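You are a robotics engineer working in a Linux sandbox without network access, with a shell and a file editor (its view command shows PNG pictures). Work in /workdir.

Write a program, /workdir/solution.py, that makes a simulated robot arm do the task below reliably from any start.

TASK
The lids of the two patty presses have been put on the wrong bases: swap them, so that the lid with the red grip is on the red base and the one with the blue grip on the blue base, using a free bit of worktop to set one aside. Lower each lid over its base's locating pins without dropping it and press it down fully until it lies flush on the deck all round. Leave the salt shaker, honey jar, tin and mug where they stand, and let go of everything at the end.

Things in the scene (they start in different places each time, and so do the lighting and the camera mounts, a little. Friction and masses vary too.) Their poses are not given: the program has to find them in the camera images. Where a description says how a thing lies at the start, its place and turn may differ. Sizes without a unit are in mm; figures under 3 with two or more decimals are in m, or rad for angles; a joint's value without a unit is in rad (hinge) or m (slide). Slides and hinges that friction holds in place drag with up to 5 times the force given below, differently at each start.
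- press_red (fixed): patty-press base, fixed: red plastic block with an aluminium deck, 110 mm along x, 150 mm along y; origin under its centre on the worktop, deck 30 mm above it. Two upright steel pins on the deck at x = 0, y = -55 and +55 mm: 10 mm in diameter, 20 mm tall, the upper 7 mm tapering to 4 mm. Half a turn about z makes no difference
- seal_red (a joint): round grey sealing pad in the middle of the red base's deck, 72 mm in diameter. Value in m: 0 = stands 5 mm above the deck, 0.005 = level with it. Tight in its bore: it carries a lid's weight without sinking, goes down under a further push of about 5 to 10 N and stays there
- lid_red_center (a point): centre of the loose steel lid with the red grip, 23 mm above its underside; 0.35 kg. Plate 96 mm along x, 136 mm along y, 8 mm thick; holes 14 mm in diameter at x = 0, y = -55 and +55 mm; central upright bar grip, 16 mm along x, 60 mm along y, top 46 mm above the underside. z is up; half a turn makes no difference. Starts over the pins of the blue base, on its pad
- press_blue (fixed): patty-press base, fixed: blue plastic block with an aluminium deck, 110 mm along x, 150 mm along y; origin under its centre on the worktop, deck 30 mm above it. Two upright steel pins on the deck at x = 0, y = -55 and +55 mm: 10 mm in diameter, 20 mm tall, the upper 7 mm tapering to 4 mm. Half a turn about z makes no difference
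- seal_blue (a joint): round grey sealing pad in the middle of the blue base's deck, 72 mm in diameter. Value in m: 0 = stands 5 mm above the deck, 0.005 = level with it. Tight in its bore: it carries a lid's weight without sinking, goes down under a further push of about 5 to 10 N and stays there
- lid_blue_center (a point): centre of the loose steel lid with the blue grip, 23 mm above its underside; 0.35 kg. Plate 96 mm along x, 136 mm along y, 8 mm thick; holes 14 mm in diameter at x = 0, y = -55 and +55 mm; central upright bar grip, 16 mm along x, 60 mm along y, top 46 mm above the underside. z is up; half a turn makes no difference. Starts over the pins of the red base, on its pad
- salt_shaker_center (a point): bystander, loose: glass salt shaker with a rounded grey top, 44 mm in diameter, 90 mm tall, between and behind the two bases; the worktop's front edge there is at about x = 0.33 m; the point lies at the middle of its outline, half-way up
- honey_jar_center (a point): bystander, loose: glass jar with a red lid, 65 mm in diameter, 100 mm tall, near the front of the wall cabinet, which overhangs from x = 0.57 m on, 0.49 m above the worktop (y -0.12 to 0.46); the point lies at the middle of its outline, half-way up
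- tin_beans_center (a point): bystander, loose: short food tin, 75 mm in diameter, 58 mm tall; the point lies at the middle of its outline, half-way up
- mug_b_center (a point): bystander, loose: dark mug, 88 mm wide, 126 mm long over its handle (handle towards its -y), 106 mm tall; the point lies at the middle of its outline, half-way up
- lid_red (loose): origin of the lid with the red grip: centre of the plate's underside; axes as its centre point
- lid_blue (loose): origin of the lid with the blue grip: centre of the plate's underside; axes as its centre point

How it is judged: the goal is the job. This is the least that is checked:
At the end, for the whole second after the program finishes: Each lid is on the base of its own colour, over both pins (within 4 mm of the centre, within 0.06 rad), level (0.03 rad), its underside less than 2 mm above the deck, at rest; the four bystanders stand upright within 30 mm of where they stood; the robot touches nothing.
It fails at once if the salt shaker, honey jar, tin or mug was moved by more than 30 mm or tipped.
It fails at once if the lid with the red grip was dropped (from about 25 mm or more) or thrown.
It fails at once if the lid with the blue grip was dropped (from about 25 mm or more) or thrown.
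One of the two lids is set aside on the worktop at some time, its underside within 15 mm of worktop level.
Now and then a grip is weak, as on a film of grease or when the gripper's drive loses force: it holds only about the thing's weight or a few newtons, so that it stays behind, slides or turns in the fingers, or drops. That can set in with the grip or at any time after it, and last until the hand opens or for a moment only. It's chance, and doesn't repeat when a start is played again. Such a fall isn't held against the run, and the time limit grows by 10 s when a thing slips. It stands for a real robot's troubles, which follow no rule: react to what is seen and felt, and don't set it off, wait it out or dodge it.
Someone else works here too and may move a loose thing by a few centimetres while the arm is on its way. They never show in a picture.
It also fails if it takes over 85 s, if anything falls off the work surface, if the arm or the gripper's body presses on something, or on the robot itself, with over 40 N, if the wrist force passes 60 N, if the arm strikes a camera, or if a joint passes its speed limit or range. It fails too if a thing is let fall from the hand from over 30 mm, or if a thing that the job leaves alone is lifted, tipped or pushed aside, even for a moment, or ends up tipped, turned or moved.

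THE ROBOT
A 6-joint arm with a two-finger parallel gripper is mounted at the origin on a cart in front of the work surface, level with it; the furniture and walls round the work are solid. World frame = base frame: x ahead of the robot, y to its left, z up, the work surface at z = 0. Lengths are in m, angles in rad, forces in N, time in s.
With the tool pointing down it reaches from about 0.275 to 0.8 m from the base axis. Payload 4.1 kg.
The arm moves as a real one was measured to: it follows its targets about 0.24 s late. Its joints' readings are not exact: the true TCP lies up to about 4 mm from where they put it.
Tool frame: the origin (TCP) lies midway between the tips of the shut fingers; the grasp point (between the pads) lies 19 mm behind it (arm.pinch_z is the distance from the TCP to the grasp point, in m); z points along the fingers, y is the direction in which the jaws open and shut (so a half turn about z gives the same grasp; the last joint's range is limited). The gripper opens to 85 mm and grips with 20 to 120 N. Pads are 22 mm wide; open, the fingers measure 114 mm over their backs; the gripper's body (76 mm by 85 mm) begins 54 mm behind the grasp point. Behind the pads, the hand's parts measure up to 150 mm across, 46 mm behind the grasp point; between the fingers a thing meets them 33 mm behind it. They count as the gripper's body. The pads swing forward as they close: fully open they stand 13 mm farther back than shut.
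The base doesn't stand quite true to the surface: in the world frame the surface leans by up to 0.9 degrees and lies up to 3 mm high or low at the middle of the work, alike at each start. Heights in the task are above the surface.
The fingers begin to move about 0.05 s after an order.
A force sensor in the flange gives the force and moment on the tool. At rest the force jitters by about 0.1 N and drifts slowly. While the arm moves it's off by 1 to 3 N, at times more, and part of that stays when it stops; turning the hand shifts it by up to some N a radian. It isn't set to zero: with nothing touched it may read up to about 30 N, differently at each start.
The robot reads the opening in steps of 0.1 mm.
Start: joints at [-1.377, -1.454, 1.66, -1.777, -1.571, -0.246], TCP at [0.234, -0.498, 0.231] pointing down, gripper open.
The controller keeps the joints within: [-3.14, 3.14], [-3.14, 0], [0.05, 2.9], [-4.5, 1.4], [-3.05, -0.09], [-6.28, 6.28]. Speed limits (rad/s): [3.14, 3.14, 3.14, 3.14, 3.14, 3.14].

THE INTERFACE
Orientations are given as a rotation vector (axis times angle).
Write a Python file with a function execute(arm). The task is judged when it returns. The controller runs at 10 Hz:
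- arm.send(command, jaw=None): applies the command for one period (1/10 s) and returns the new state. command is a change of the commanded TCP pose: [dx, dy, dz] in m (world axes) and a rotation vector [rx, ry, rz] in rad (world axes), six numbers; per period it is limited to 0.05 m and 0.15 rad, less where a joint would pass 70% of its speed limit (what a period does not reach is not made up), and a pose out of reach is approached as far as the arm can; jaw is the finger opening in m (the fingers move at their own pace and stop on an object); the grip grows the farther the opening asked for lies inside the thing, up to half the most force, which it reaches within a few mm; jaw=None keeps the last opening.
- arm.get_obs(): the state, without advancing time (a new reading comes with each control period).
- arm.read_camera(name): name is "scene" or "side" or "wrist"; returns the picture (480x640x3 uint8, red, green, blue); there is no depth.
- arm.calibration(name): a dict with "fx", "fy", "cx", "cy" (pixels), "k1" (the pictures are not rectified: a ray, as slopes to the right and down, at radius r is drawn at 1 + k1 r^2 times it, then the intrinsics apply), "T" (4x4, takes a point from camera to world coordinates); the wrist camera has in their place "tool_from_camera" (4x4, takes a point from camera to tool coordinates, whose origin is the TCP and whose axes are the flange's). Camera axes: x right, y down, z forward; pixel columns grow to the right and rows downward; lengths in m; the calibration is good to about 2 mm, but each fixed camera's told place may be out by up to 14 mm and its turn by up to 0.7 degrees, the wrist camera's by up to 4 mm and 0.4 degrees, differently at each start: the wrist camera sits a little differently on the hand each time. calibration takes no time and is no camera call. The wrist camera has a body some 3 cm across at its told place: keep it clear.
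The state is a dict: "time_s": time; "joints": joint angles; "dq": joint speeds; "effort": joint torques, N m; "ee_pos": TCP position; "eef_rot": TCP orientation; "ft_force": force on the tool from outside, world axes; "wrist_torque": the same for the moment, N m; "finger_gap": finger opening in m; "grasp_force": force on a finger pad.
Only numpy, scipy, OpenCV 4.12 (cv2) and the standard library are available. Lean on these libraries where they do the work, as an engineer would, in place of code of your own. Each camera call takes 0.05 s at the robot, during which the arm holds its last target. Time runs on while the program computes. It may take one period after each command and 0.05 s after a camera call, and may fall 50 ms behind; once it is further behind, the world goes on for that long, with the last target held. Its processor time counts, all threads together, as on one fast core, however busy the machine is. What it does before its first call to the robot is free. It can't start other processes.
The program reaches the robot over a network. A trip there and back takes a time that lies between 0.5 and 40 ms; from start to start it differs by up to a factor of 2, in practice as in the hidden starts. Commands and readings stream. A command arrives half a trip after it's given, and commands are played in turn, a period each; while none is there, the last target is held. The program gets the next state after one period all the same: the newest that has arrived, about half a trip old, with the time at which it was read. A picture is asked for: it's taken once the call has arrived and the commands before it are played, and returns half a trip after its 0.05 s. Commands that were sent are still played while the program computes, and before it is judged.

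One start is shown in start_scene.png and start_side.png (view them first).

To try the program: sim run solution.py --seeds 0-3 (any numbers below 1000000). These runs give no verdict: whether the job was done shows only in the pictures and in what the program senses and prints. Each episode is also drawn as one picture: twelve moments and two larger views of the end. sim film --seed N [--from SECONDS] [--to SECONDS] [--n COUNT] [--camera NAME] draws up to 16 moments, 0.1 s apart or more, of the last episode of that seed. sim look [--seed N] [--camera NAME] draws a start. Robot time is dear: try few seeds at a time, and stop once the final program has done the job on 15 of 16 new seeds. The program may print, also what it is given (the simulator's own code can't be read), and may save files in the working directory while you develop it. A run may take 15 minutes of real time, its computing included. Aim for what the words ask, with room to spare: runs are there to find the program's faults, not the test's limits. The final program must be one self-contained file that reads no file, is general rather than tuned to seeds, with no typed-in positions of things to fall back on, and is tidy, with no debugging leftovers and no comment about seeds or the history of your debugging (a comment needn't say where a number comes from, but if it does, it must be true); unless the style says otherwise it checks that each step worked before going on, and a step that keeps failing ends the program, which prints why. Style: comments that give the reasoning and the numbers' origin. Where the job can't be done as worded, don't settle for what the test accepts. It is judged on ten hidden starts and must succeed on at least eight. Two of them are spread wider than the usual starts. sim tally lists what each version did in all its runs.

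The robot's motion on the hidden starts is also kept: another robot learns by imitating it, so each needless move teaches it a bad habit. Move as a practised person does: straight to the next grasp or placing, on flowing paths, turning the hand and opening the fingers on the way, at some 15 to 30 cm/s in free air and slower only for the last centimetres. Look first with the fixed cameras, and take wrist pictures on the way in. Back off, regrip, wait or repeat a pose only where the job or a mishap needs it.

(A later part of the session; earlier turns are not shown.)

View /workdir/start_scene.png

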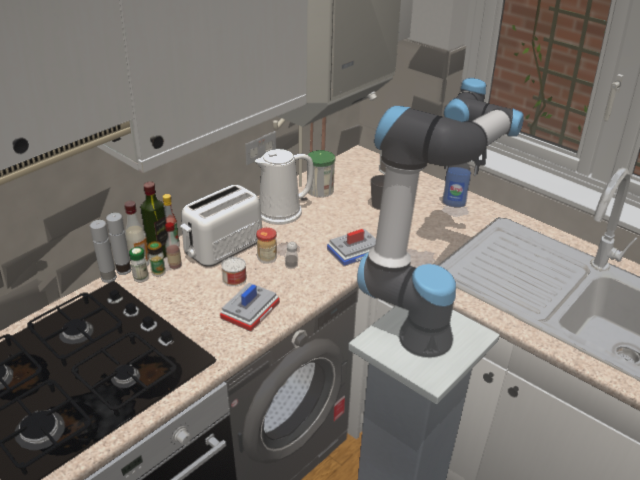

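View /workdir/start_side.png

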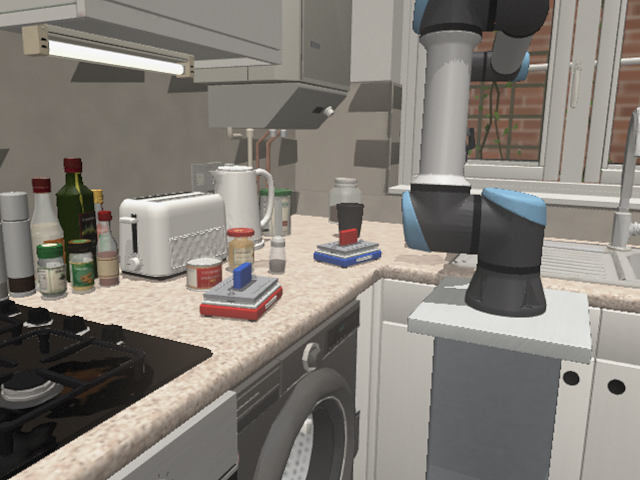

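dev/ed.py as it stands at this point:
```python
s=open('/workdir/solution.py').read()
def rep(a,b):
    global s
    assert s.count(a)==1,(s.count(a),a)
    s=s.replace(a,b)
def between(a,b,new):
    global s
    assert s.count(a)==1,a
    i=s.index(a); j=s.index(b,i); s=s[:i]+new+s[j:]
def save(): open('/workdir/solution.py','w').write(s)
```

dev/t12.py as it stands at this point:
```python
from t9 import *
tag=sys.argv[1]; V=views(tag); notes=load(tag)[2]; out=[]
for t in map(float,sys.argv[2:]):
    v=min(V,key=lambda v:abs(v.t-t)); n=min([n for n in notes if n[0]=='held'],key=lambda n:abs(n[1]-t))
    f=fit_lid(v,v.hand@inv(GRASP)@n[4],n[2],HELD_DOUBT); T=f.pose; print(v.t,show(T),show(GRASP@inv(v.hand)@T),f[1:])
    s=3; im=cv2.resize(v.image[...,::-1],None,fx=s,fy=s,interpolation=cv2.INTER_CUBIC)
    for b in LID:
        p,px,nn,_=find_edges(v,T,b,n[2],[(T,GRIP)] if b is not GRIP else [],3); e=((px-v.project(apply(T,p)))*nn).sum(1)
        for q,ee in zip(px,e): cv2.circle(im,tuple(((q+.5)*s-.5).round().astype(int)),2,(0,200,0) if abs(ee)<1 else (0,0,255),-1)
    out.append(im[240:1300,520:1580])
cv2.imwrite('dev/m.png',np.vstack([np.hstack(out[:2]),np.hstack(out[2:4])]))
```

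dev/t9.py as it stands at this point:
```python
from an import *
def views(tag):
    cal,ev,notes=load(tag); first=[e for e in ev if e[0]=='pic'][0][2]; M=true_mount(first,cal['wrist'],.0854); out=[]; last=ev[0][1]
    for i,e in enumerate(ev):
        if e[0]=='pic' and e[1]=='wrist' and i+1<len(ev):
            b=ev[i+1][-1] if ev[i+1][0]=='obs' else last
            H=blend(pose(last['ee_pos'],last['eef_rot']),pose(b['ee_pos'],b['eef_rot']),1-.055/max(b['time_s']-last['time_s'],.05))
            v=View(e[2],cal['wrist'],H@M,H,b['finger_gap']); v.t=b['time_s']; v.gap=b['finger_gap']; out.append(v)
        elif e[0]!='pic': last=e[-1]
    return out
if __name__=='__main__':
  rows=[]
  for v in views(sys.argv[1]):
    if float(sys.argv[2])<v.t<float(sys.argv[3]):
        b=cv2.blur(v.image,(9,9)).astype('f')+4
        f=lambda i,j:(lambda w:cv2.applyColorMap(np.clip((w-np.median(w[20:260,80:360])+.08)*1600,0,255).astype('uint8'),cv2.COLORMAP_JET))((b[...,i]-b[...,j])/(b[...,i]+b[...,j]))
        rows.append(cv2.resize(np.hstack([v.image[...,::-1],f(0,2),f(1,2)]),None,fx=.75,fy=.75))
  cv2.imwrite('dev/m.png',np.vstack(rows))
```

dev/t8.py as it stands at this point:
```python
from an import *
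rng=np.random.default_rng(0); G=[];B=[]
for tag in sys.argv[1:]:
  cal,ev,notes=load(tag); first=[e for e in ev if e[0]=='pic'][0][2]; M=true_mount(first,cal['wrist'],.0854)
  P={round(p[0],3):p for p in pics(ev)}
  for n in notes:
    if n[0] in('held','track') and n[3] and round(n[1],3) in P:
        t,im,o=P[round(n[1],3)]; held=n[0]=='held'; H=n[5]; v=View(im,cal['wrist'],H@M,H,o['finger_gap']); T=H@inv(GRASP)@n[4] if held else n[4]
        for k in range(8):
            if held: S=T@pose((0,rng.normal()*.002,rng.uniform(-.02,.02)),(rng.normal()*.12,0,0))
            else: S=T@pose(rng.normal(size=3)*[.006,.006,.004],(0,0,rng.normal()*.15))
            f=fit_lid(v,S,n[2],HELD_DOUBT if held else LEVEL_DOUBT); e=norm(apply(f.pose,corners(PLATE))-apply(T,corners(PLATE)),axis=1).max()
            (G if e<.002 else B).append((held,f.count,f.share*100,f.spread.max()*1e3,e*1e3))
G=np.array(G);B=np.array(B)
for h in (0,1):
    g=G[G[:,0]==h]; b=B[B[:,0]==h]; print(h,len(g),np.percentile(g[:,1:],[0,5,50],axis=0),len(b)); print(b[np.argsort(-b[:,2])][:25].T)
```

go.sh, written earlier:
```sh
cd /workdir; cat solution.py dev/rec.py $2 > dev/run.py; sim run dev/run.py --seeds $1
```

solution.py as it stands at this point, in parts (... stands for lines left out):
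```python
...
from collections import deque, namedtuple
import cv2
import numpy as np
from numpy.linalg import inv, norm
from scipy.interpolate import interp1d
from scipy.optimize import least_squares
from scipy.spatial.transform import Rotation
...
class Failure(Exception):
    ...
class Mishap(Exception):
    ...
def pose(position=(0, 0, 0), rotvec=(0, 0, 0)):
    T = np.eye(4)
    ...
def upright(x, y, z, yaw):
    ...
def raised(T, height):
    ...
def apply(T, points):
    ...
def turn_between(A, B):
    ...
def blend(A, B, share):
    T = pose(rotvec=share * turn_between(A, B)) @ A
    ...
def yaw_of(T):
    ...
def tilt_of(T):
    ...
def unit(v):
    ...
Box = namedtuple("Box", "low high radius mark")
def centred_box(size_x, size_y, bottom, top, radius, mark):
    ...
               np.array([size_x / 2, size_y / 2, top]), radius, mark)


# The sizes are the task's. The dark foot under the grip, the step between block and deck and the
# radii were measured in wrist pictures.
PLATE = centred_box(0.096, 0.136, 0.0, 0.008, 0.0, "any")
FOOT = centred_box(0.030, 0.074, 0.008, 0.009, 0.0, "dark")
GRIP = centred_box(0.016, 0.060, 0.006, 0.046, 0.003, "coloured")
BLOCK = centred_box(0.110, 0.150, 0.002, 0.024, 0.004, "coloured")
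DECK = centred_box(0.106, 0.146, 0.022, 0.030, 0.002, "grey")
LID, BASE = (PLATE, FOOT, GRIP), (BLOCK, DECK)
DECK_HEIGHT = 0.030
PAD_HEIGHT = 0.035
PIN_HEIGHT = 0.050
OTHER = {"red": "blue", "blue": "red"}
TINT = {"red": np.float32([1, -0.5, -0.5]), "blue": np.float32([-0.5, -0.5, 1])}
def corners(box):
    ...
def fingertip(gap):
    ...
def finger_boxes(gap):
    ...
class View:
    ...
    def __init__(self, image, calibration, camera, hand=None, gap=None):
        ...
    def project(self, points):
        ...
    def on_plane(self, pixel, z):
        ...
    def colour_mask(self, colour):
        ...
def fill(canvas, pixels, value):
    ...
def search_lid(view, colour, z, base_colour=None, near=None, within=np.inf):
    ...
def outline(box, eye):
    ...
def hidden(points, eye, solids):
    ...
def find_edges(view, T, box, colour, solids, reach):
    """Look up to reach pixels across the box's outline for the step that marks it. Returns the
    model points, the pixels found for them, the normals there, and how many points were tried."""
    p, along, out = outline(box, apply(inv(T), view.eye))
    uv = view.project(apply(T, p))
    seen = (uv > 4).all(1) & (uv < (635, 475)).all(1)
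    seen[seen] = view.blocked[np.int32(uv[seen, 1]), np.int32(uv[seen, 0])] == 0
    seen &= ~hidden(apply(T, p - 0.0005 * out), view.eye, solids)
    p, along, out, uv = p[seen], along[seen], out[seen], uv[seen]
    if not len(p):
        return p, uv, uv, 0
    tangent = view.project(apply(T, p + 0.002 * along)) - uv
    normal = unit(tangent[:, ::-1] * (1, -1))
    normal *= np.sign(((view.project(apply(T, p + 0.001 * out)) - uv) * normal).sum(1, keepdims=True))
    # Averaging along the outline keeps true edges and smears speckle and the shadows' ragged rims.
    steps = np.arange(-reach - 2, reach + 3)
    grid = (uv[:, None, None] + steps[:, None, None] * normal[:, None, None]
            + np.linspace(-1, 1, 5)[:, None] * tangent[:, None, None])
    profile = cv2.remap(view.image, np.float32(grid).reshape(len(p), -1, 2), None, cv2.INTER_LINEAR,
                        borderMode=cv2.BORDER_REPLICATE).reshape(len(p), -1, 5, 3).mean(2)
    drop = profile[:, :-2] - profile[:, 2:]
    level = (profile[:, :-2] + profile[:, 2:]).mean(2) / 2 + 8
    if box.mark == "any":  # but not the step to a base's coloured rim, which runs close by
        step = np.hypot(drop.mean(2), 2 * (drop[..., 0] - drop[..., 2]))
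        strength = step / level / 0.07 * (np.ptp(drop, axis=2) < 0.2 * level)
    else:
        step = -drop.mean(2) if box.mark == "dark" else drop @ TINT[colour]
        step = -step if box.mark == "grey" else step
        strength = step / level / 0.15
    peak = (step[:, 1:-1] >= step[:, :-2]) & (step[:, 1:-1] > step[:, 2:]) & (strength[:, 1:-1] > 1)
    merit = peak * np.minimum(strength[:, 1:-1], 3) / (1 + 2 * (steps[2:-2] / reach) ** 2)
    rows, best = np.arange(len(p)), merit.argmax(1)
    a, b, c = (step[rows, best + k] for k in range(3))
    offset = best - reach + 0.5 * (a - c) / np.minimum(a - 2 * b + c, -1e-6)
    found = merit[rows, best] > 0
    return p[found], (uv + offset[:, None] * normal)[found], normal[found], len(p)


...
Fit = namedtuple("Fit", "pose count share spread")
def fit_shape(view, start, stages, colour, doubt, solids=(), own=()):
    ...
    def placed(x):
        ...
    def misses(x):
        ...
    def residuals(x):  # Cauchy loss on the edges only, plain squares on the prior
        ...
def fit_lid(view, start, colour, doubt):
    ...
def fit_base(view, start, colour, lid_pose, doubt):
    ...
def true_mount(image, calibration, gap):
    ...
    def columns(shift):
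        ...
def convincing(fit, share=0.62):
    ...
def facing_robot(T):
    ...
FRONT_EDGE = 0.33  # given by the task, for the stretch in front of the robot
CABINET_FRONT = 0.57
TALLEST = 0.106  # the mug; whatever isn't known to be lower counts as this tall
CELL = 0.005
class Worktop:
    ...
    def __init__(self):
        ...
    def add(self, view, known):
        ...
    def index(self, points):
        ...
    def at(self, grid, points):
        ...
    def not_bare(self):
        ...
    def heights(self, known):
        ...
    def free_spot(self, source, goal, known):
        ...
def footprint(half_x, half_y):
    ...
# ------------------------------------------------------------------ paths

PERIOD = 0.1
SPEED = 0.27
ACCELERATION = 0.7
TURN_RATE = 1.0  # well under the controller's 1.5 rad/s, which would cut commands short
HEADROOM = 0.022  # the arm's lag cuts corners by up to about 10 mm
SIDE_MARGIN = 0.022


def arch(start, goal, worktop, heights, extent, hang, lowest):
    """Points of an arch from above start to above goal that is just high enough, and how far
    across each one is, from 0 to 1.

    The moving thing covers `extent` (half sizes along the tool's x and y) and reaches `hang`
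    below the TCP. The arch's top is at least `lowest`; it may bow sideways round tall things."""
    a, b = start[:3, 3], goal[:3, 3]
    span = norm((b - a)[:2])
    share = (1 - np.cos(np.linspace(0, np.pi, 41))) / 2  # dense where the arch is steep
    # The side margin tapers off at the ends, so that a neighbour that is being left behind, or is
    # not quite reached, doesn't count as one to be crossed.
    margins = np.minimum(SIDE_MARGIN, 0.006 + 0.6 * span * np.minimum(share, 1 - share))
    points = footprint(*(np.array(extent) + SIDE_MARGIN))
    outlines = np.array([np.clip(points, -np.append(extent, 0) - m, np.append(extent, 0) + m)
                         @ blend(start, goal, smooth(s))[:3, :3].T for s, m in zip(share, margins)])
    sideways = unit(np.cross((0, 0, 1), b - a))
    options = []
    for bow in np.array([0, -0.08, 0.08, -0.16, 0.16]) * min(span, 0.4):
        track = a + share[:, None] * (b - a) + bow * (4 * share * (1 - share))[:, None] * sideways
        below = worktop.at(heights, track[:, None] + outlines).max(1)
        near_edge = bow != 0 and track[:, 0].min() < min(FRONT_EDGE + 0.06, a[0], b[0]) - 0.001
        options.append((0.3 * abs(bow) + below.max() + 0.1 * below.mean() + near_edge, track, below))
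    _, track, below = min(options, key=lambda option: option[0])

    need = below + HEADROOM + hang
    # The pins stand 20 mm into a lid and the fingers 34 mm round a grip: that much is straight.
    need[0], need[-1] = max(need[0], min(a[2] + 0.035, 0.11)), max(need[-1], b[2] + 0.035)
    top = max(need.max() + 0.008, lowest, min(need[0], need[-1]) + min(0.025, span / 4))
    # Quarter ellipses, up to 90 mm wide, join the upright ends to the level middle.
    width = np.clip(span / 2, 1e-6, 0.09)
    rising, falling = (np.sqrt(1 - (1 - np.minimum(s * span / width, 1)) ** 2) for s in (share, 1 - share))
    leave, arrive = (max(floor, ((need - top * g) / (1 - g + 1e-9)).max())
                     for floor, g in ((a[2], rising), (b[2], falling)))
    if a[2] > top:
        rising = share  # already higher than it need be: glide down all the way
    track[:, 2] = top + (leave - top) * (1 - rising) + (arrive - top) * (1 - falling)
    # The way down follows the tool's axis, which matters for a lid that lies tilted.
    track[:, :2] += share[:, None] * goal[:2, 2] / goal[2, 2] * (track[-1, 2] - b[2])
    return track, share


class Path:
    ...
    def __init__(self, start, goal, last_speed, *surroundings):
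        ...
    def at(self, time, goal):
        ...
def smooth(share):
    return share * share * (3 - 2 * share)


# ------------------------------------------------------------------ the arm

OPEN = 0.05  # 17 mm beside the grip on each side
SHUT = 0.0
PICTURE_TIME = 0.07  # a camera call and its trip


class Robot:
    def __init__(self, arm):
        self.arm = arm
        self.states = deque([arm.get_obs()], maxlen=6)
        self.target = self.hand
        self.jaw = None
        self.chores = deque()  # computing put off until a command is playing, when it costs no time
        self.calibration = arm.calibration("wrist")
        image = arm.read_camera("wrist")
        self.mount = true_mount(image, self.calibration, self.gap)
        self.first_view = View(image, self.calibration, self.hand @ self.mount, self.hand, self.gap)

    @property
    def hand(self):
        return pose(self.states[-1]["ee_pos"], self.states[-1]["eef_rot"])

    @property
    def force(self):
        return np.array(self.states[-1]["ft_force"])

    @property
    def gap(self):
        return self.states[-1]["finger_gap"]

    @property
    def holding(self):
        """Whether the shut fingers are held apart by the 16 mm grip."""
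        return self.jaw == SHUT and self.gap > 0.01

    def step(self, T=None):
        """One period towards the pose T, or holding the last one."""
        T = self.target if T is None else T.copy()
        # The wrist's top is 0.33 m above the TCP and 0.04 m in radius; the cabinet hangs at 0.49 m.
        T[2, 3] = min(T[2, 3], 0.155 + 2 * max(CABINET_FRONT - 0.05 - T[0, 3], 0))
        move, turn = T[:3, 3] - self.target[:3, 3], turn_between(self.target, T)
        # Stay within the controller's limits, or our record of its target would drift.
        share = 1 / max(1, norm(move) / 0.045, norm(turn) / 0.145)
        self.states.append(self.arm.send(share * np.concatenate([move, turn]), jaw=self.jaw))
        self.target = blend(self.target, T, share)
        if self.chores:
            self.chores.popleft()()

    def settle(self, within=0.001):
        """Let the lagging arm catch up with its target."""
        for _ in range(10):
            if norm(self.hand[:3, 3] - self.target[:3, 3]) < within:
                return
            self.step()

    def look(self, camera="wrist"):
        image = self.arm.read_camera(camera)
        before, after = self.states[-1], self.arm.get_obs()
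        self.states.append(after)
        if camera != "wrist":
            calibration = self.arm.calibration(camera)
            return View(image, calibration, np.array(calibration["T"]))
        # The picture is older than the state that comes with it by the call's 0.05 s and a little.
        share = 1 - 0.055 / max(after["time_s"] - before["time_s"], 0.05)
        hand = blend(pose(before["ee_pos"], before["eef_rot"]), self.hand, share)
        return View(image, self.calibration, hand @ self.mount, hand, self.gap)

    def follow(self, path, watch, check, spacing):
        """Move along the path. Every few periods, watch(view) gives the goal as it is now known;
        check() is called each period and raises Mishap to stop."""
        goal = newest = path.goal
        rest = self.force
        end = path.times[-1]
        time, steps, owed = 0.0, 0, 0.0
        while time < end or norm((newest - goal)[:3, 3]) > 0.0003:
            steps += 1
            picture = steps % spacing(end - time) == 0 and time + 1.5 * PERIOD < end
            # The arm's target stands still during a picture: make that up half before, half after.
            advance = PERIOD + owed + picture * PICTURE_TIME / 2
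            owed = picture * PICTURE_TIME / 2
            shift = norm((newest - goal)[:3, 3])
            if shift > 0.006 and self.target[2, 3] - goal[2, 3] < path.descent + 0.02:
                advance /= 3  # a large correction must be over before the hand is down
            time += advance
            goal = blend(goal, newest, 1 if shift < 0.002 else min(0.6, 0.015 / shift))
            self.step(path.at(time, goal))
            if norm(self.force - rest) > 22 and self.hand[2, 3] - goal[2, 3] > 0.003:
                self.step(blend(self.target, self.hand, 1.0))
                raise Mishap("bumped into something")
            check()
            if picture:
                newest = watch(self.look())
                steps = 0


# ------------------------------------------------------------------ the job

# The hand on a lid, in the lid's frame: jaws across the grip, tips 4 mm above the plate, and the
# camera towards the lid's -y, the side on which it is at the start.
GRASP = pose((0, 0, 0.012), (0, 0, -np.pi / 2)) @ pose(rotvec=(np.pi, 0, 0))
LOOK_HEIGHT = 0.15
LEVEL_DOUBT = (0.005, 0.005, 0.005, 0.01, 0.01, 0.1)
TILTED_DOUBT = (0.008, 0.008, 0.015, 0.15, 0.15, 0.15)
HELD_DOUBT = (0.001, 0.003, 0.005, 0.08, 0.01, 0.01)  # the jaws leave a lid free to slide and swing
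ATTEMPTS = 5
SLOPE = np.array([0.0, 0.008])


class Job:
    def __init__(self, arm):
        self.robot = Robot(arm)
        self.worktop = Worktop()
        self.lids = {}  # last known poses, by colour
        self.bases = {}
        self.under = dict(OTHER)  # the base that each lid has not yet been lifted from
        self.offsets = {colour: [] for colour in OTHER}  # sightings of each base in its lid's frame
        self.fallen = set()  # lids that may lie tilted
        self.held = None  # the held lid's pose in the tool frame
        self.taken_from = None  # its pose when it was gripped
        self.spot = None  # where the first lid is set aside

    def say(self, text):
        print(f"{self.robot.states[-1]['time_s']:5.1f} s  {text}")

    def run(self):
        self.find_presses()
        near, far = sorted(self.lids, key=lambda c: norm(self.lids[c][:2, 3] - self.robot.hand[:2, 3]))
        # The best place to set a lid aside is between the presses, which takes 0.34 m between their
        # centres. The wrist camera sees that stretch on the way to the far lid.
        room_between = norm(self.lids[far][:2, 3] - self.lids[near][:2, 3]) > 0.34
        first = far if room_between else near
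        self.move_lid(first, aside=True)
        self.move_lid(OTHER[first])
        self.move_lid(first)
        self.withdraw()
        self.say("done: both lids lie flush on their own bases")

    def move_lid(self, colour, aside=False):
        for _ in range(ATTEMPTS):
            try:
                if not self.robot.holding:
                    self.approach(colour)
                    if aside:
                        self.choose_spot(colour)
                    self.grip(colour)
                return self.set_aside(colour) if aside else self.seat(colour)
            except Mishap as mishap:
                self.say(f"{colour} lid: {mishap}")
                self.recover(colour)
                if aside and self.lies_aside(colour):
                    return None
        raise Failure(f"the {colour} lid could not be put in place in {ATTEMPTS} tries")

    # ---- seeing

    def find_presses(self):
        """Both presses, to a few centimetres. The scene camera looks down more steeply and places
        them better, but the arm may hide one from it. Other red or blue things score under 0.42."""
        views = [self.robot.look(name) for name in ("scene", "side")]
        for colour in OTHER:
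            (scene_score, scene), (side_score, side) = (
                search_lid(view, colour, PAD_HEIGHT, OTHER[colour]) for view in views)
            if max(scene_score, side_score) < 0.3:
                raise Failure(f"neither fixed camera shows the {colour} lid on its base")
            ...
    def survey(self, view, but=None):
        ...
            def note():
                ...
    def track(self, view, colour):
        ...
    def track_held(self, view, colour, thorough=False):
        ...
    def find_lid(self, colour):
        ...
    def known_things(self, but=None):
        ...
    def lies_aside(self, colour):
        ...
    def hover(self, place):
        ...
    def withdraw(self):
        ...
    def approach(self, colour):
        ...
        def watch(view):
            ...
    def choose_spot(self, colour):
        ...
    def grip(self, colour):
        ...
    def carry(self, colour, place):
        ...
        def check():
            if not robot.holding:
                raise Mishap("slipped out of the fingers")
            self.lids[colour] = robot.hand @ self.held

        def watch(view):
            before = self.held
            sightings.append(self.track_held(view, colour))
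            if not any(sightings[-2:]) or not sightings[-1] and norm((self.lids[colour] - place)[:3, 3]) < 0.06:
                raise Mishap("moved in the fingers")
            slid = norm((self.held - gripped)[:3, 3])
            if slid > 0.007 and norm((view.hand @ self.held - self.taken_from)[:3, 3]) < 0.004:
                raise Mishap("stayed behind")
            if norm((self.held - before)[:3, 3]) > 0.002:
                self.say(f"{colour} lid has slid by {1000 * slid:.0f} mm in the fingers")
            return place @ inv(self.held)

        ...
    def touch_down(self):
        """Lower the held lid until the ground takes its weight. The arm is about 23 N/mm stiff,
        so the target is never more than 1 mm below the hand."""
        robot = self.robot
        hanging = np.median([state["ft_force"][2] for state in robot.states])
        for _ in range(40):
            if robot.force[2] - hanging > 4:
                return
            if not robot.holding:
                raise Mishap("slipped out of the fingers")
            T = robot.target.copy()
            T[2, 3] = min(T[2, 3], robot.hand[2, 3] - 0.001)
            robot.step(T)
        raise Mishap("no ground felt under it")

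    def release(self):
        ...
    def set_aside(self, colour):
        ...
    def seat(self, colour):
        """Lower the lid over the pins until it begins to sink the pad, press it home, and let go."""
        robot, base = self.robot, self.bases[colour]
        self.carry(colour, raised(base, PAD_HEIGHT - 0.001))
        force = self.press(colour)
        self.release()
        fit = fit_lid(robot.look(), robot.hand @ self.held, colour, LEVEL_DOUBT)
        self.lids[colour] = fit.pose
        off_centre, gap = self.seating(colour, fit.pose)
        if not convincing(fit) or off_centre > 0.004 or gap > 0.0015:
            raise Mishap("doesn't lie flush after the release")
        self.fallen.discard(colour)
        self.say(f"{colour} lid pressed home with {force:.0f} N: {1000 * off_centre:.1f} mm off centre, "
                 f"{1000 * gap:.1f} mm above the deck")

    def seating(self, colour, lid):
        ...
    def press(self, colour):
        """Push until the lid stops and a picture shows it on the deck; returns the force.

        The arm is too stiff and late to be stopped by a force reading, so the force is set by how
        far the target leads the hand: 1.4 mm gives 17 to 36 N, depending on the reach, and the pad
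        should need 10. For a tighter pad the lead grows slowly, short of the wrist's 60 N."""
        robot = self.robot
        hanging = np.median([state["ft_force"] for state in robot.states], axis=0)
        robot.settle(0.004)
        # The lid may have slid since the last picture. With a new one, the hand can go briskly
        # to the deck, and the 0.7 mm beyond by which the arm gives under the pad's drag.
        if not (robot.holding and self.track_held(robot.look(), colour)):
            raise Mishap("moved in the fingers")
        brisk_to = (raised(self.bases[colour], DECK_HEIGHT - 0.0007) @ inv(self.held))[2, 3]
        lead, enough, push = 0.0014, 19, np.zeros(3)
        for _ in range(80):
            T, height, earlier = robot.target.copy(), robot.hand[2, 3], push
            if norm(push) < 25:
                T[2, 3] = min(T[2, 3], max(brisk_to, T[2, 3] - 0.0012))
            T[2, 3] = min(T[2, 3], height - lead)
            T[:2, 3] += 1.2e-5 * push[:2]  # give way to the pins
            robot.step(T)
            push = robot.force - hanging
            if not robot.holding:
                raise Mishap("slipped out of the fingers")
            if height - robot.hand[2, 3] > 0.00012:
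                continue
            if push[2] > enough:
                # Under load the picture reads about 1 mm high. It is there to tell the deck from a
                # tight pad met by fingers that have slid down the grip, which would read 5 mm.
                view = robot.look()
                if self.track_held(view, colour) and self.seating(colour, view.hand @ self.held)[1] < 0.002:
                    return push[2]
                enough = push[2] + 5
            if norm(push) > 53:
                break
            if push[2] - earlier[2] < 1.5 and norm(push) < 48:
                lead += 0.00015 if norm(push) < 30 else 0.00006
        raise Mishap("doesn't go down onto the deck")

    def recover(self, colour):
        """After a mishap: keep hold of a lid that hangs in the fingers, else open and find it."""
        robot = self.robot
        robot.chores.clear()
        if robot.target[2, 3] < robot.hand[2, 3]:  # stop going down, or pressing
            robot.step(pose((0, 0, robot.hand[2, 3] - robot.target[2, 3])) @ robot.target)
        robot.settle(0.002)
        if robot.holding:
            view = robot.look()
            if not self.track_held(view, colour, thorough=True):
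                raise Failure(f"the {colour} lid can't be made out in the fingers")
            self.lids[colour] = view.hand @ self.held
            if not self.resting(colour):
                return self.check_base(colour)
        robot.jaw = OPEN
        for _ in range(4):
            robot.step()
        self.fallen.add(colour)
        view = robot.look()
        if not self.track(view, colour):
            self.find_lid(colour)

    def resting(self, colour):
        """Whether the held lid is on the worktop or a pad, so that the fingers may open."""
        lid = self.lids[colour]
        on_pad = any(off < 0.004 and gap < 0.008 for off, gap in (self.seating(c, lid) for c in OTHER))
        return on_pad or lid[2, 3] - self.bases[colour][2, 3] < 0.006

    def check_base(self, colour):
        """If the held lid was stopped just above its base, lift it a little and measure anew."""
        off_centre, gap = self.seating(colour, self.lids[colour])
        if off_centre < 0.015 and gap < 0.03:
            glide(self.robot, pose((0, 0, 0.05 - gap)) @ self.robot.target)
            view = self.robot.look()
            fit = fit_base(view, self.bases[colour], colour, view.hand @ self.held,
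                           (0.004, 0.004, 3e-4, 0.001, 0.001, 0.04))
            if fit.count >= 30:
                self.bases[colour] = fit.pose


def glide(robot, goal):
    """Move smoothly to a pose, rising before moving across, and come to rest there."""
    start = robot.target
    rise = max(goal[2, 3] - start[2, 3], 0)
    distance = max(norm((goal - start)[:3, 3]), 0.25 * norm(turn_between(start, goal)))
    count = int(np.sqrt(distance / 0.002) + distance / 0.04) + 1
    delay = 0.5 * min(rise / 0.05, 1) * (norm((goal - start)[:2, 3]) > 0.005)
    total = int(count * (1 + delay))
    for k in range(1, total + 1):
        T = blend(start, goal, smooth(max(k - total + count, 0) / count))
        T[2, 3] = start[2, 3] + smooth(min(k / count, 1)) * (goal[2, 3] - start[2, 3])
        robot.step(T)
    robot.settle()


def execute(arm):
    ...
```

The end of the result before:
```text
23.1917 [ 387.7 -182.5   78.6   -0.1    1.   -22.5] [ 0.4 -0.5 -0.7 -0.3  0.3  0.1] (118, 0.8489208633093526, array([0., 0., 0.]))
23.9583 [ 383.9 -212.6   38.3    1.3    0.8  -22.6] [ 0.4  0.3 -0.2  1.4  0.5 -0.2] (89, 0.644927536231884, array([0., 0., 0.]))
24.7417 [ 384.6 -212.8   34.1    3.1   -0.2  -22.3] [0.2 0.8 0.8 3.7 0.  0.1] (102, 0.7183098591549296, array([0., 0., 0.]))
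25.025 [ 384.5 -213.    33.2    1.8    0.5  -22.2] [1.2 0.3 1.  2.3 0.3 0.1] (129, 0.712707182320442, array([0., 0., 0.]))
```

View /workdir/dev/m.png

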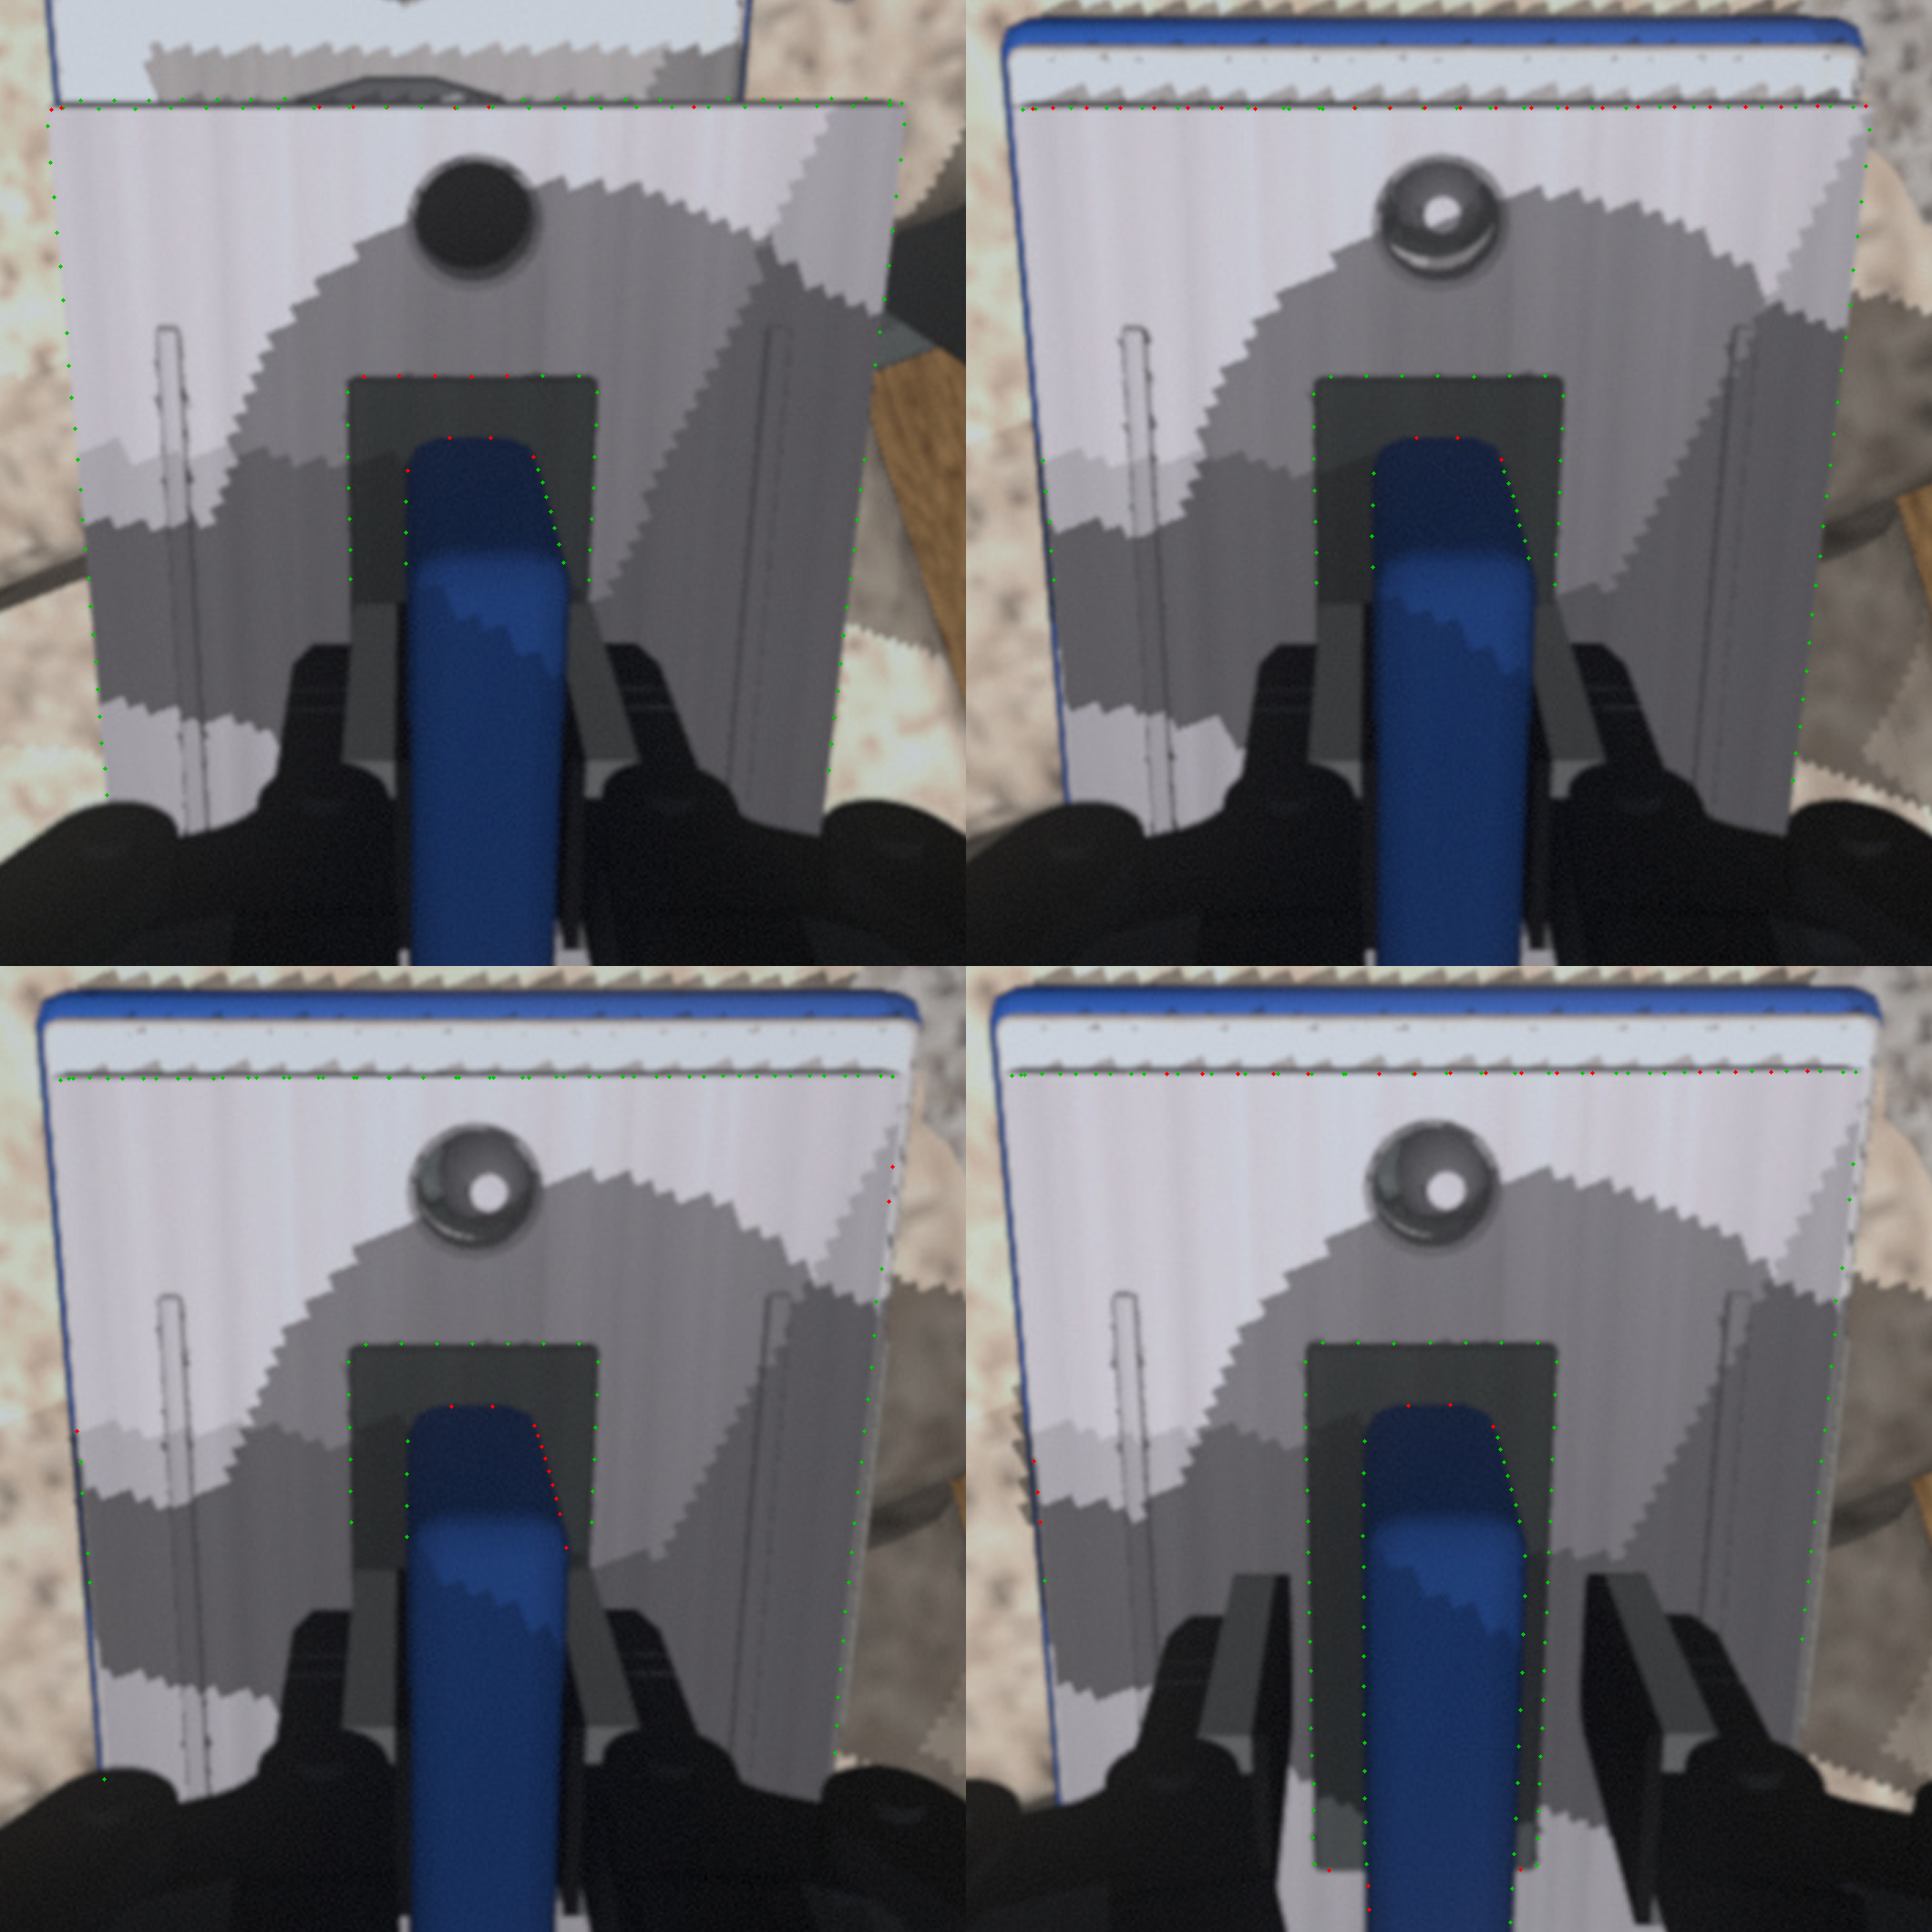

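```bash
cd /workdir; cat > dev/e4.py <<'E'
from ed import *
rep('''    found = merit[rows, best] > 0
    return p[found], (uv + offset[:, None] * normal)[found], normal[found], len(p)
''','''    found, pixels = merit[rows, best] > 0, uv + offset[:, None] * normal
    # The plate's upper and lower edge may both find the same step: it belongs to the nearer one.
    twins = ((np.abs(p[:, None, :2] - p[:, :2]).sum(2) < 1e-6) & found & (box is PLATE)
             & (np.abs(((pixels[:, None] - pixels) * normal).sum(2)) < 1))
    beaten = (twins & (np.abs(offset)[:, None] > np.abs(offset))).any(1)
    found &= ~beaten
    return p[found], pixels[found], normal[found], len(p) - beaten.sum()
''')
save()
E
python3 dev/e4.py; python3 dev/t12.py 423592 23.19 23.96 24.74 25.0
cat > dev/t13.py <<'E'
from t9 import *
import collections
D=collections.defaultdict(list)
for tag in sys.argv[1:]:
    V={round(v.t,3):v for v in views(tag)}; done=set()
    for n in load(tag)[2]:
        if n[0]=='held': done.add(n[2])
        if n[0]=='track' and n[3] and round(n[1],3) in V and np.allclose(V[round(n[1],3)].hand,n[5],atol=2e-3):
            v=V[round(n[1],3)]; f=fit_lid(v,n[4],n[2],LEVEL_DOUBT)
            if f.share<.75 or f.count<130: continue
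            items=[(f.pose,b,k,n[2]) for b,k in zip(LID,('plate','foot','grip'))]
            if n[2] not in done:
                g=fit_base(v,raised(f.pose,-.035),OTHER[n[2]],f.pose,(0.002, 0.002, 3e-4, 0.001, 0.001, 0.02)); items+=[(g.pose,b,k,OTHER[n[2]]) for b,k in zip(BASE,('block','deck'))]
            for T,b,k,c in items:
                sol=[(f.pose,x) for x in ((GRIP,) if b in (PLATE,FOOT) and False else [])] if False else [(f.pose,x) for x in (GRIP,PLATE) if x is not b and (k in('block','deck') or x is GRIP)]
                p,px,nn,_=find_edges(v,T,b,c,sol,3)
                e=((px-v.project(apply(T,p)))*nn).sum(1)*norm(apply(T,p)-v.eye,axis=1)/479*1e3
                for q,ee in zip(p,e):
                    side='x' if abs(q[0])>b.high[0]-b.radius-1e-4 and abs(q[1])<b.high[1]-b.radius else 'v' if abs(q[0])>b.high[0]-b.radius-1e-4 else 'near' if q[1]<0 else 'far'
                    D[k,side,'top' if q[2]>(b.low[2]+b.high[2])/2 else 'bot'].append(ee)
for k in sorted(D): print(k,len(D[k]),'%.2f %.2f %.2f'%tuple(np.percentile(D[k],[25,50,75])))
E
sed -i 's/sol=\[(f.pose,x) for x in ((GRIP,).*if False else /sol=/' dev/t13.py; python3 dev/t13.py 603456 481483 423592 767406 335334 424194 615062 664204 671507 382344 644145
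```

```text
23.1917 [ 388.  -181.8   78.5   -0.1    0.8  -22.5] [ 0.3  0.3 -0.8 -0.3  0.1  0.1] (99, np.float64(0.868421052631579), array([0., 0., 0.]))
23.9583 [ 383.9 -212.5   37.9    0.3    0.8  -22.4] [ 0.3  0.4 -0.6  0.4  0.3  0. ] (89, np.float64(0.7807017543859649), array([0., 0., 0.]))
24.7417 [ 384.5 -212.8   32.8    1.9    0.9  -22.4] [ 0.1  0.9 -0.4  2.3  0.9  0. ] (76, np.float64(0.6909090909090909), array([0., 0., 0.]))
25.025 [ 384.5 -213.    32.6    0.3    0.7  -22.2] [1.2 0.3 0.4 0.7 0.2 0.2] (122, np.float64(0.782051282051282), array([0., 0., 0.]))
('block', 'near', 'bot') 1239 0.07 0.15 0.25
('block', 'v', 'bot') 196 0.06 0.20 0.32
('block', 'v', 'top') 98 0.03 0.13 0.24
('block', 'x', 'bot') 39 -2.51 -0.13 0.09
('block', 'x', 'top') 1291 0.04 0.11 0.27
('deck', 'near', 'bot') 1250 -0.40 -0.25 -0.12
('deck', 'x', 'bot') 35 -0.10 -0.01 0.08
('deck', 'x', 'top') 1053 -1.04 -0.87 -0.47
('foot', 'far', 'top') 161 -0.15 -0.04 0.03
('foot', 'near', 'bot') 468 -0.11 0.15 0.39
('foot', 'near', 'top') 21 0.09 0.17 0.34
('foot', 'x', 'bot') 208 -0.12 -0.02 0.10
('foot', 'x', 'top') 2217 -0.04 0.01 0.07
('grip', 'far', 'top') 106 -1.16 -0.90 -0.74
('grip', 'near', 'bot') 135 -0.62 -0.38 -0.20
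('grip', 'near', 'top') 4 -0.49 -0.47 -0.45
('grip', 'v', 'bot') 542 -0.44 -0.27 -0.12
('grip', 'v', 'top') 532 -0.70 -0.32 -0.09
('grip', 'x', 'bot') 764 -0.30 -0.14 -0.04
('grip', 'x', 'top') 1012 -0.28 -0.09 0.01
('plate', 'far', 'top') 1245 -0.08 0.01 0.10
('plate', 'near', 'bot') 1488 -0.06 0.00 0.10
('plate', 'near', 'top') 653 -0.08 -0.02 0.08
('plate', 'v', 'bot') 98 -0.04 0.04 0.15
('plate', 'v', 'top') 67 0.01 0.45 0.69
('plate', 'x', 'bot') 23 0.16 0.30 0.75
('plate', 'x', 'top') 2602 -0.06 0.01 0.10
```

```bash
cd /workdir; cat > dev/e5.py <<'E'
from ed import *
rep("0.006, 0.046, 0.003,","0.005, 0.046, 0.004,")
rep("GRIP = centred_box(0.016, 0.060,","GRIP = centred_box(0.016, 0.060,")
rep("DECK = centred_box(0.106, 0.146,","DECK = centred_box(0.1045, 0.1455,")
rep("np.array([0, -0.08, 0.08, -0.16, 0.16])","np.array([0, -0.08, 0.08, -0.16, 0.16, -0.24, 0.24])")
between("    # The pins stand 20 mm","    # Quarter ellipses",'''    # The pins stand 20 mm into a lid and the fingers 34 mm round a grip: that much is straight.
    # On the way down, a little more gives the lagging arm time to get over the goal.
    need[0], need[-1] = max(need[0], min(a[2] + 0.035, 0.11)), max(need[-1], b[2] + 0.05)
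    top = max(need.max() + 0.008, lowest, min(max(need[0], need[-1]) + min(0.022, span / 6), LOOK_HEIGHT))
''')
rep("LOOK_HEIGHT = 0.15\n","")
rep("SIDE_MARGIN = 0.022\n","SIDE_MARGIN = 0.022\nLOOK_HEIGHT = 0.15  # the TCP clears every bystander, and the wrist the wall cabinet\n")
rep('''            if slid > 0.007 and norm((view.hand @ self.held - self.taken_from)[:3, 3]) < 0.004:
                raise Mishap("stayed behind")
''','''            lifted = norm((view.hand @ self.held - self.taken_from)[:3, 3])
            # A lid that slid for a moment and is firmly held again can go on. One that is sliding
            # out as it is lifted would fall on the way.
            if lifted < 0.02 and slid > (0.003 if robot.grip_is_weak else 0.008):
                raise Mishap("slides in the fingers as it is lifted")
''')
rep('''    def step(self, T=None):''','''    @property
    def grip_is_weak(self):
        """A sound grip presses with 58 to 64 N."""
        return self.states[-1]["grasp_force"] < 50

    def step(self, T=None):''')
between('    def recover(','    def resting(','''    def recover(self, colour):
        """After a mishap: put back a lid that is barely lifted and keep hold of one that is under
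        way; otherwise open the fingers and see where it lies."""
        robot = self.robot
        robot.chores.clear()
        if not robot.holding:
            robot.jaw = OPEN
        stop = robot.target.copy()
        stop[2, 3] = max(stop[2, 3], robot.hand[2, 3])  # no further down
        robot.step(stop)
        robot.settle(0.003)
        if robot.holding:
            view = robot.look()
            if self.track_held(view, colour, thorough=True):
                self.lids[colour] = view.hand @ self.held
            elif robot.holding:
                raise Mishap("can't be made out in the fingers")
        if robot.holding and not self.resting(colour):
            *aside, lifted = (self.lids[colour] - self.taken_from)[:3, 3]
            if norm(aside) > 0.003 or lifted > 0.05:
                self.check_base(colour)
                return
            glide(robot, pose((0, 0, min(0.002 - lifted, 0))) @ robot.target, self.check_held)
            self.touch_down()
        robot.jaw = OPEN
        for _ in range(5):
            if robot.gap < OPEN - 0.01:
                robot.step()
        self.fallen.add(colour)
        if not self.track(robot.look(), colour):
            self.find_lid(colour)

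    def check_held(self):
        if not self.robot.holding:
            raise Mishap("slipped out of the fingers")

''')
between('    def move_lid(','    # ---- seeing','''    def move_lid(self, colour, aside=False):
        for attempt in range(ATTEMPTS):
            try:
                if attempt:
                    self.recover(colour)
                    if aside and self.lies_aside(colour):
                        return
                if not self.robot.holding:
                    self.approach(colour)
                    if aside:
                        self.choose_spot(colour)
                    self.grip(colour)
                if aside:
                    self.set_aside(colour)
                else:
                    self.seat(colour)
                return
            except Mishap as mishap:
                self.say(f"{colour} lid: {mishap}")
        raise Failure(f"the {colour} lid could not be put in place in {ATTEMPTS} tries")

''')
rep("ATTEMPTS = 5","ATTEMPTS = 6")
rep('''            if not robot.holding:
                raise Mishap("slipped out of the fingers")
            self.lids[colour] = robot.hand @ self.held
''','''            self.check_held()
            self.lids[colour] = robot.hand @ self.held
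''')
rep('''            if not robot.holding:
                raise Mishap("slipped out of the fingers")
            T = robot.target.copy()''','''            self.check_held()
            T = robot.target.copy()''')
rep('''            if not robot.holding:
                raise Mishap("slipped out of the fingers")
            if height -''','''            self.check_held()
            if height -''')
rep("def glide(robot, goal):","def glide(robot, goal, check=lambda: None):")
rep('''        robot.step(T)
    robot.settle()''','''        robot.step(T)
        check()
    robot.settle()''')
rep('''fit_lid(robot.look(), robot.hand @ self.held, colour, LEVEL_DOUBT)''','''fit_lid(robot.look(), raised(self.bases[colour], DECK_HEIGHT), colour, LEVEL_DOUBT)''')
rep("if not convincing(fit) or off_centre > 0.004 or gap > 0.0015:","if not convincing(fit, 0.55) or off_centre > 0.004 or gap > 0.002:")
save()
E
python3 dev/e5.py; python3 dev/t8.py 423592 481483 | cut -c1-150; bash dev/go.sh 5-10 dev/short.py | grep -v drawn
```

```text
0 132 [[ 83.   46.7   0.1   0.1]
 [105.5  66.2   0.1   0.2]
 [154.   85.5   0.3   0.5]] 124
[[  0.    0.    0.    0.    0.    0.    0.    0.    0.    0.    0.    0.    0.    0.    0.    0.    0.    0.    0.    0.    0.    0.    0.    0.    0.
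 [144.  133.  115.  115.  114.  119.  111.  110.  105.   56.  100.  120.  107.   56.  110.  112.  102.  107.  106.   74.   97.  100.   98.  101.   97.
 [ 77.   73.9  66.1  66.1  65.5  63.   62.   61.5  60.   57.7  56.5  56.3  56.   54.9  53.9  53.8  53.1  52.7  52.2  52.1  48.7  48.5  48.3  48.1  47.
 [  0.3   0.3   0.3   0.3   0.3   0.6   0.6   0.6   0.2   4.7   0.3   0.6   0.5   0.5   0.3   0.3   0.2   0.2   0.2   1.7   0.4   0.4   0.3   0.5   0.
 [  2.1   2.3   4.1   4.1   4.2   5.7   2.3   2.1   5.3  11.8   6.7   2.   12.4   8.    7.3   4.5  11.6   7.5   7.5  20.3   5.7   7.7   5.7  11.6   9.
1 305 [[ 76.   62.6   0.2   0.3]
 [ 80.   69.    0.2   0.4]
 [101.   86.8   0.2   0.8]] 95
[[  1.    1.    1.    1.    1.    1.    1.    1.    1.    1.    1.    1.    1.    1.    1.    1.    1.    1.    1.    1.    1.    1.    1.    1.    1.
 [123.   95.   95.   94.   94.   94.   94.   94.   89.   93.   90.   94.   93.  113.   94.   94.   89.   89.   88.   91.  111.   86.   86.   86.   86.
 [ 90.4  84.8  84.8  83.9  83.9  83.9  83.9  83.9  81.7  81.6  80.4  79.7  78.8  78.5  78.3  78.3  78.1  78.1  77.2  77.1  77.1  75.4  75.4  75.4  75.
 [  0.2   0.4   0.3   0.4   0.4   0.4   0.4   0.4   0.3   0.2   0.3   0.2   0.2   0.3   0.2   0.2   0.2   0.2   0.2   0.2   0.3   0.3   0.2   0.3   0.
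 [  2.1   3.    3.4   3.1   3.    3.1   3.4   3.3   2.1   2.1   2.1   2.9   2.1   2.7   3.4   3.2   2.6   2.9   2.8   2.2   2.8   3.1   2.3   3.1   2.
seed 5: ran (25.27 s, 0.28 s of it while the program computed)
  peaks (forces smoothed over 0.04 s; joint_speed as a share of its limit): {'wrist_N': 21.11, 'joint_speed': 0.38}
  printed:
    tag 424194
      5.1 s  red lid gripped at [0.4748 0.2192 0.0418]
      8.4 s  red lid set aside at [0.41  0.    0.005], expected z 0.0052 got 0.0049
     11.2 s  blue lid gripped at [ 0.475  -0.2151  0.0386]
     15.7 s  blue lid pressed home with 20 N: 0.0 mm off centre, 0.9 mm above the deck
     18.6 s  red lid gripped at [ 4.104e-01 -1.000e-04  5.100e-03]
     22.7 s  red lid pressed home with 20 N: 0.3 mm off centre, -0.9 mm above the deck
     23.9 s  done: both lids lie flush on their own bases
seed 6: ran (24.0 s, 0.39 s of it while the program computed)
  peaks (forces smoothed over 0.04 s; joint_speed as a share of its limit): {'wrist_N': 24.09, 'joint_speed': 0.35}
  printed:
    tag 333075
      4.0 s  red lid gripped at [ 0.4179 -0.1357  0.0383]
      6.8 s  red lid set aside at [ 0.4   -0.31   0.003], expected z 0.0020 got 0.0027
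     10.5 s  blue lid gripped at [0.4365 0.1021 0.0414]
     14.2 s  blue lid pressed home with 22 N: 0.6 mm off centre, 0.6 mm above the deck
     16.7 s  red lid gripped at [ 0.4004 -0.3101  0.0026]
     21.5 s  red lid pressed home with 22 N: 0.7 mm off centre, -0.7 mm above the deck
     22.7 s  done: both lids lie flush on their own bases
seed 7: ran (24.5 s, 0.4 s of it while the program computed)
  peaks (forces smoothed over 0.04 s; joint_speed as a share of its limit): {'wrist_N': 21.12, 'joint_speed': 0.26}
  printed:
    tag 692619
      4.9 s  red lid gripped at [0.4771 0.1872 0.0417]
      8.6 s  red lid set aside at [0.38  0.02  0.005], expected z 0.0062 got 0.0055
     11.3 s  blue lid gripped at [ 0.4647 -0.1604  0.0382]
     15.7 s  blue lid pressed home with 19 N: 0.5 mm off centre, 1.1 mm above the deck
     18.4 s  red lid gripped at [0.3804 0.0207 0.0055]
     22.0 s  red lid pressed home with 20 N: 0.7 mm off centre, 1.1 mm above the deck
     23.2 s  done: both lids lie flush on their own bases
seed 8: ran (46.41 s, 0.34 s of it while the program computed)
  peaks (forces smoothed over 0.04 s; joint_speed as a share of its limit): {'wrist_N': 51.07, 'joint_speed': 0.29}
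  printed:
    tag 632650
      5.1 s  blue lid gripped at [0.4297 0.2539 0.0441]
      8.1 s  blue lid set aside at [0.41  0.07  0.006], expected z 0.0056 got 0.0058
     11.1 s  red lid gripped at [ 0.4601 -0.2014  0.0374]
     16.1 s  red lid pressed home with 20 N: 0.6 mm off centre, -0.6 mm above the deck
     18.8 s  blue lid gripped at [0.4104 0.0702 0.0058]
     29.7 s  blue lid: doesn't go down onto the deck
     30.9 s  blue lid gripped at [ 0.46   -0.1997  0.0336]
     39.7 s  blue lid: doesn't go down onto the deck
     41.0 s  blue lid gripped at [ 0.4598 -0.1988  0.0331]
    stopped: dev time cap
seed 9: ran (31.33 s, 0.35 s of it while the program computed)
  peaks (forces smoothed over 0.04 s; joint_speed as a share of its limit): {'wrist_N': 21.81, 'joint_speed': 0.25}
  printed:
    tag 615062
      5.0 s  red lid gripped at [0.4853 0.2335 0.0424]
      8.8 s  red lid set aside at [ 0.42  -0.06   0.005], expected z 0.0057 got 0.0048
     11.8 s  blue lid gripped at [ 0.3529 -0.3052  0.0377]
     12.2 s  blue lid: slides in the fingers as it is lifted
     14.6 s  blue lid gripped at [ 0.3504 -0.3073  0.0375]
     19.6 s  blue lid pressed home with 19 N: 0.5 mm off centre, 1.2 mm above the deck
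     22.6 s  red lid gripped at [ 0.4201 -0.0601  0.0048]
     23.0 s  red lid: slides in the fingers as it is lifted
     25.1 s  red lid gripped at [ 0.4201 -0.0601  0.0048]
     28.8 s  red lid pressed home with 22 N: 0.1 mm off centre, 0.3 mm above the deck
     30.0 s  done: both lids lie flush on their own bases
seed 10: ran (29.42 s, 0.38 s of it while the program computed)
  peaks (forces smoothed over 0.04 s; joint_speed as a share of its limit): {'wrist_N': 25.61, 'joint_speed': 0.41}
  printed:
    tag 664204
      5.1 s  blue lid gripped at [0.4517 0.2193 0.042 ]
      9.1 s  blue lid set aside at [ 0.43  -0.09   0.004], expected z 0.0050 got 0.0041
     12.1 s  red lid gripped at [ 0.4096 -0.3765  0.0374]
     17.3 s  red lid: doesn't lie flush after the release
     18.1 s  red lid gripped at [0.4514 0.2197 0.0373]
     19.2 s  red lid pressed home with 20 N: 0.9 mm off centre, 0.9 mm above the deck
     22.6 s  blue lid gripped at [ 0.4305 -0.0902  0.0041]
     26.9 s  blue lid pressed home with 19 N: 0.4 mm off centre, -0.4 mm above the deck
     28.1 s  done: both lids lie flush on their own bases
6 run
```

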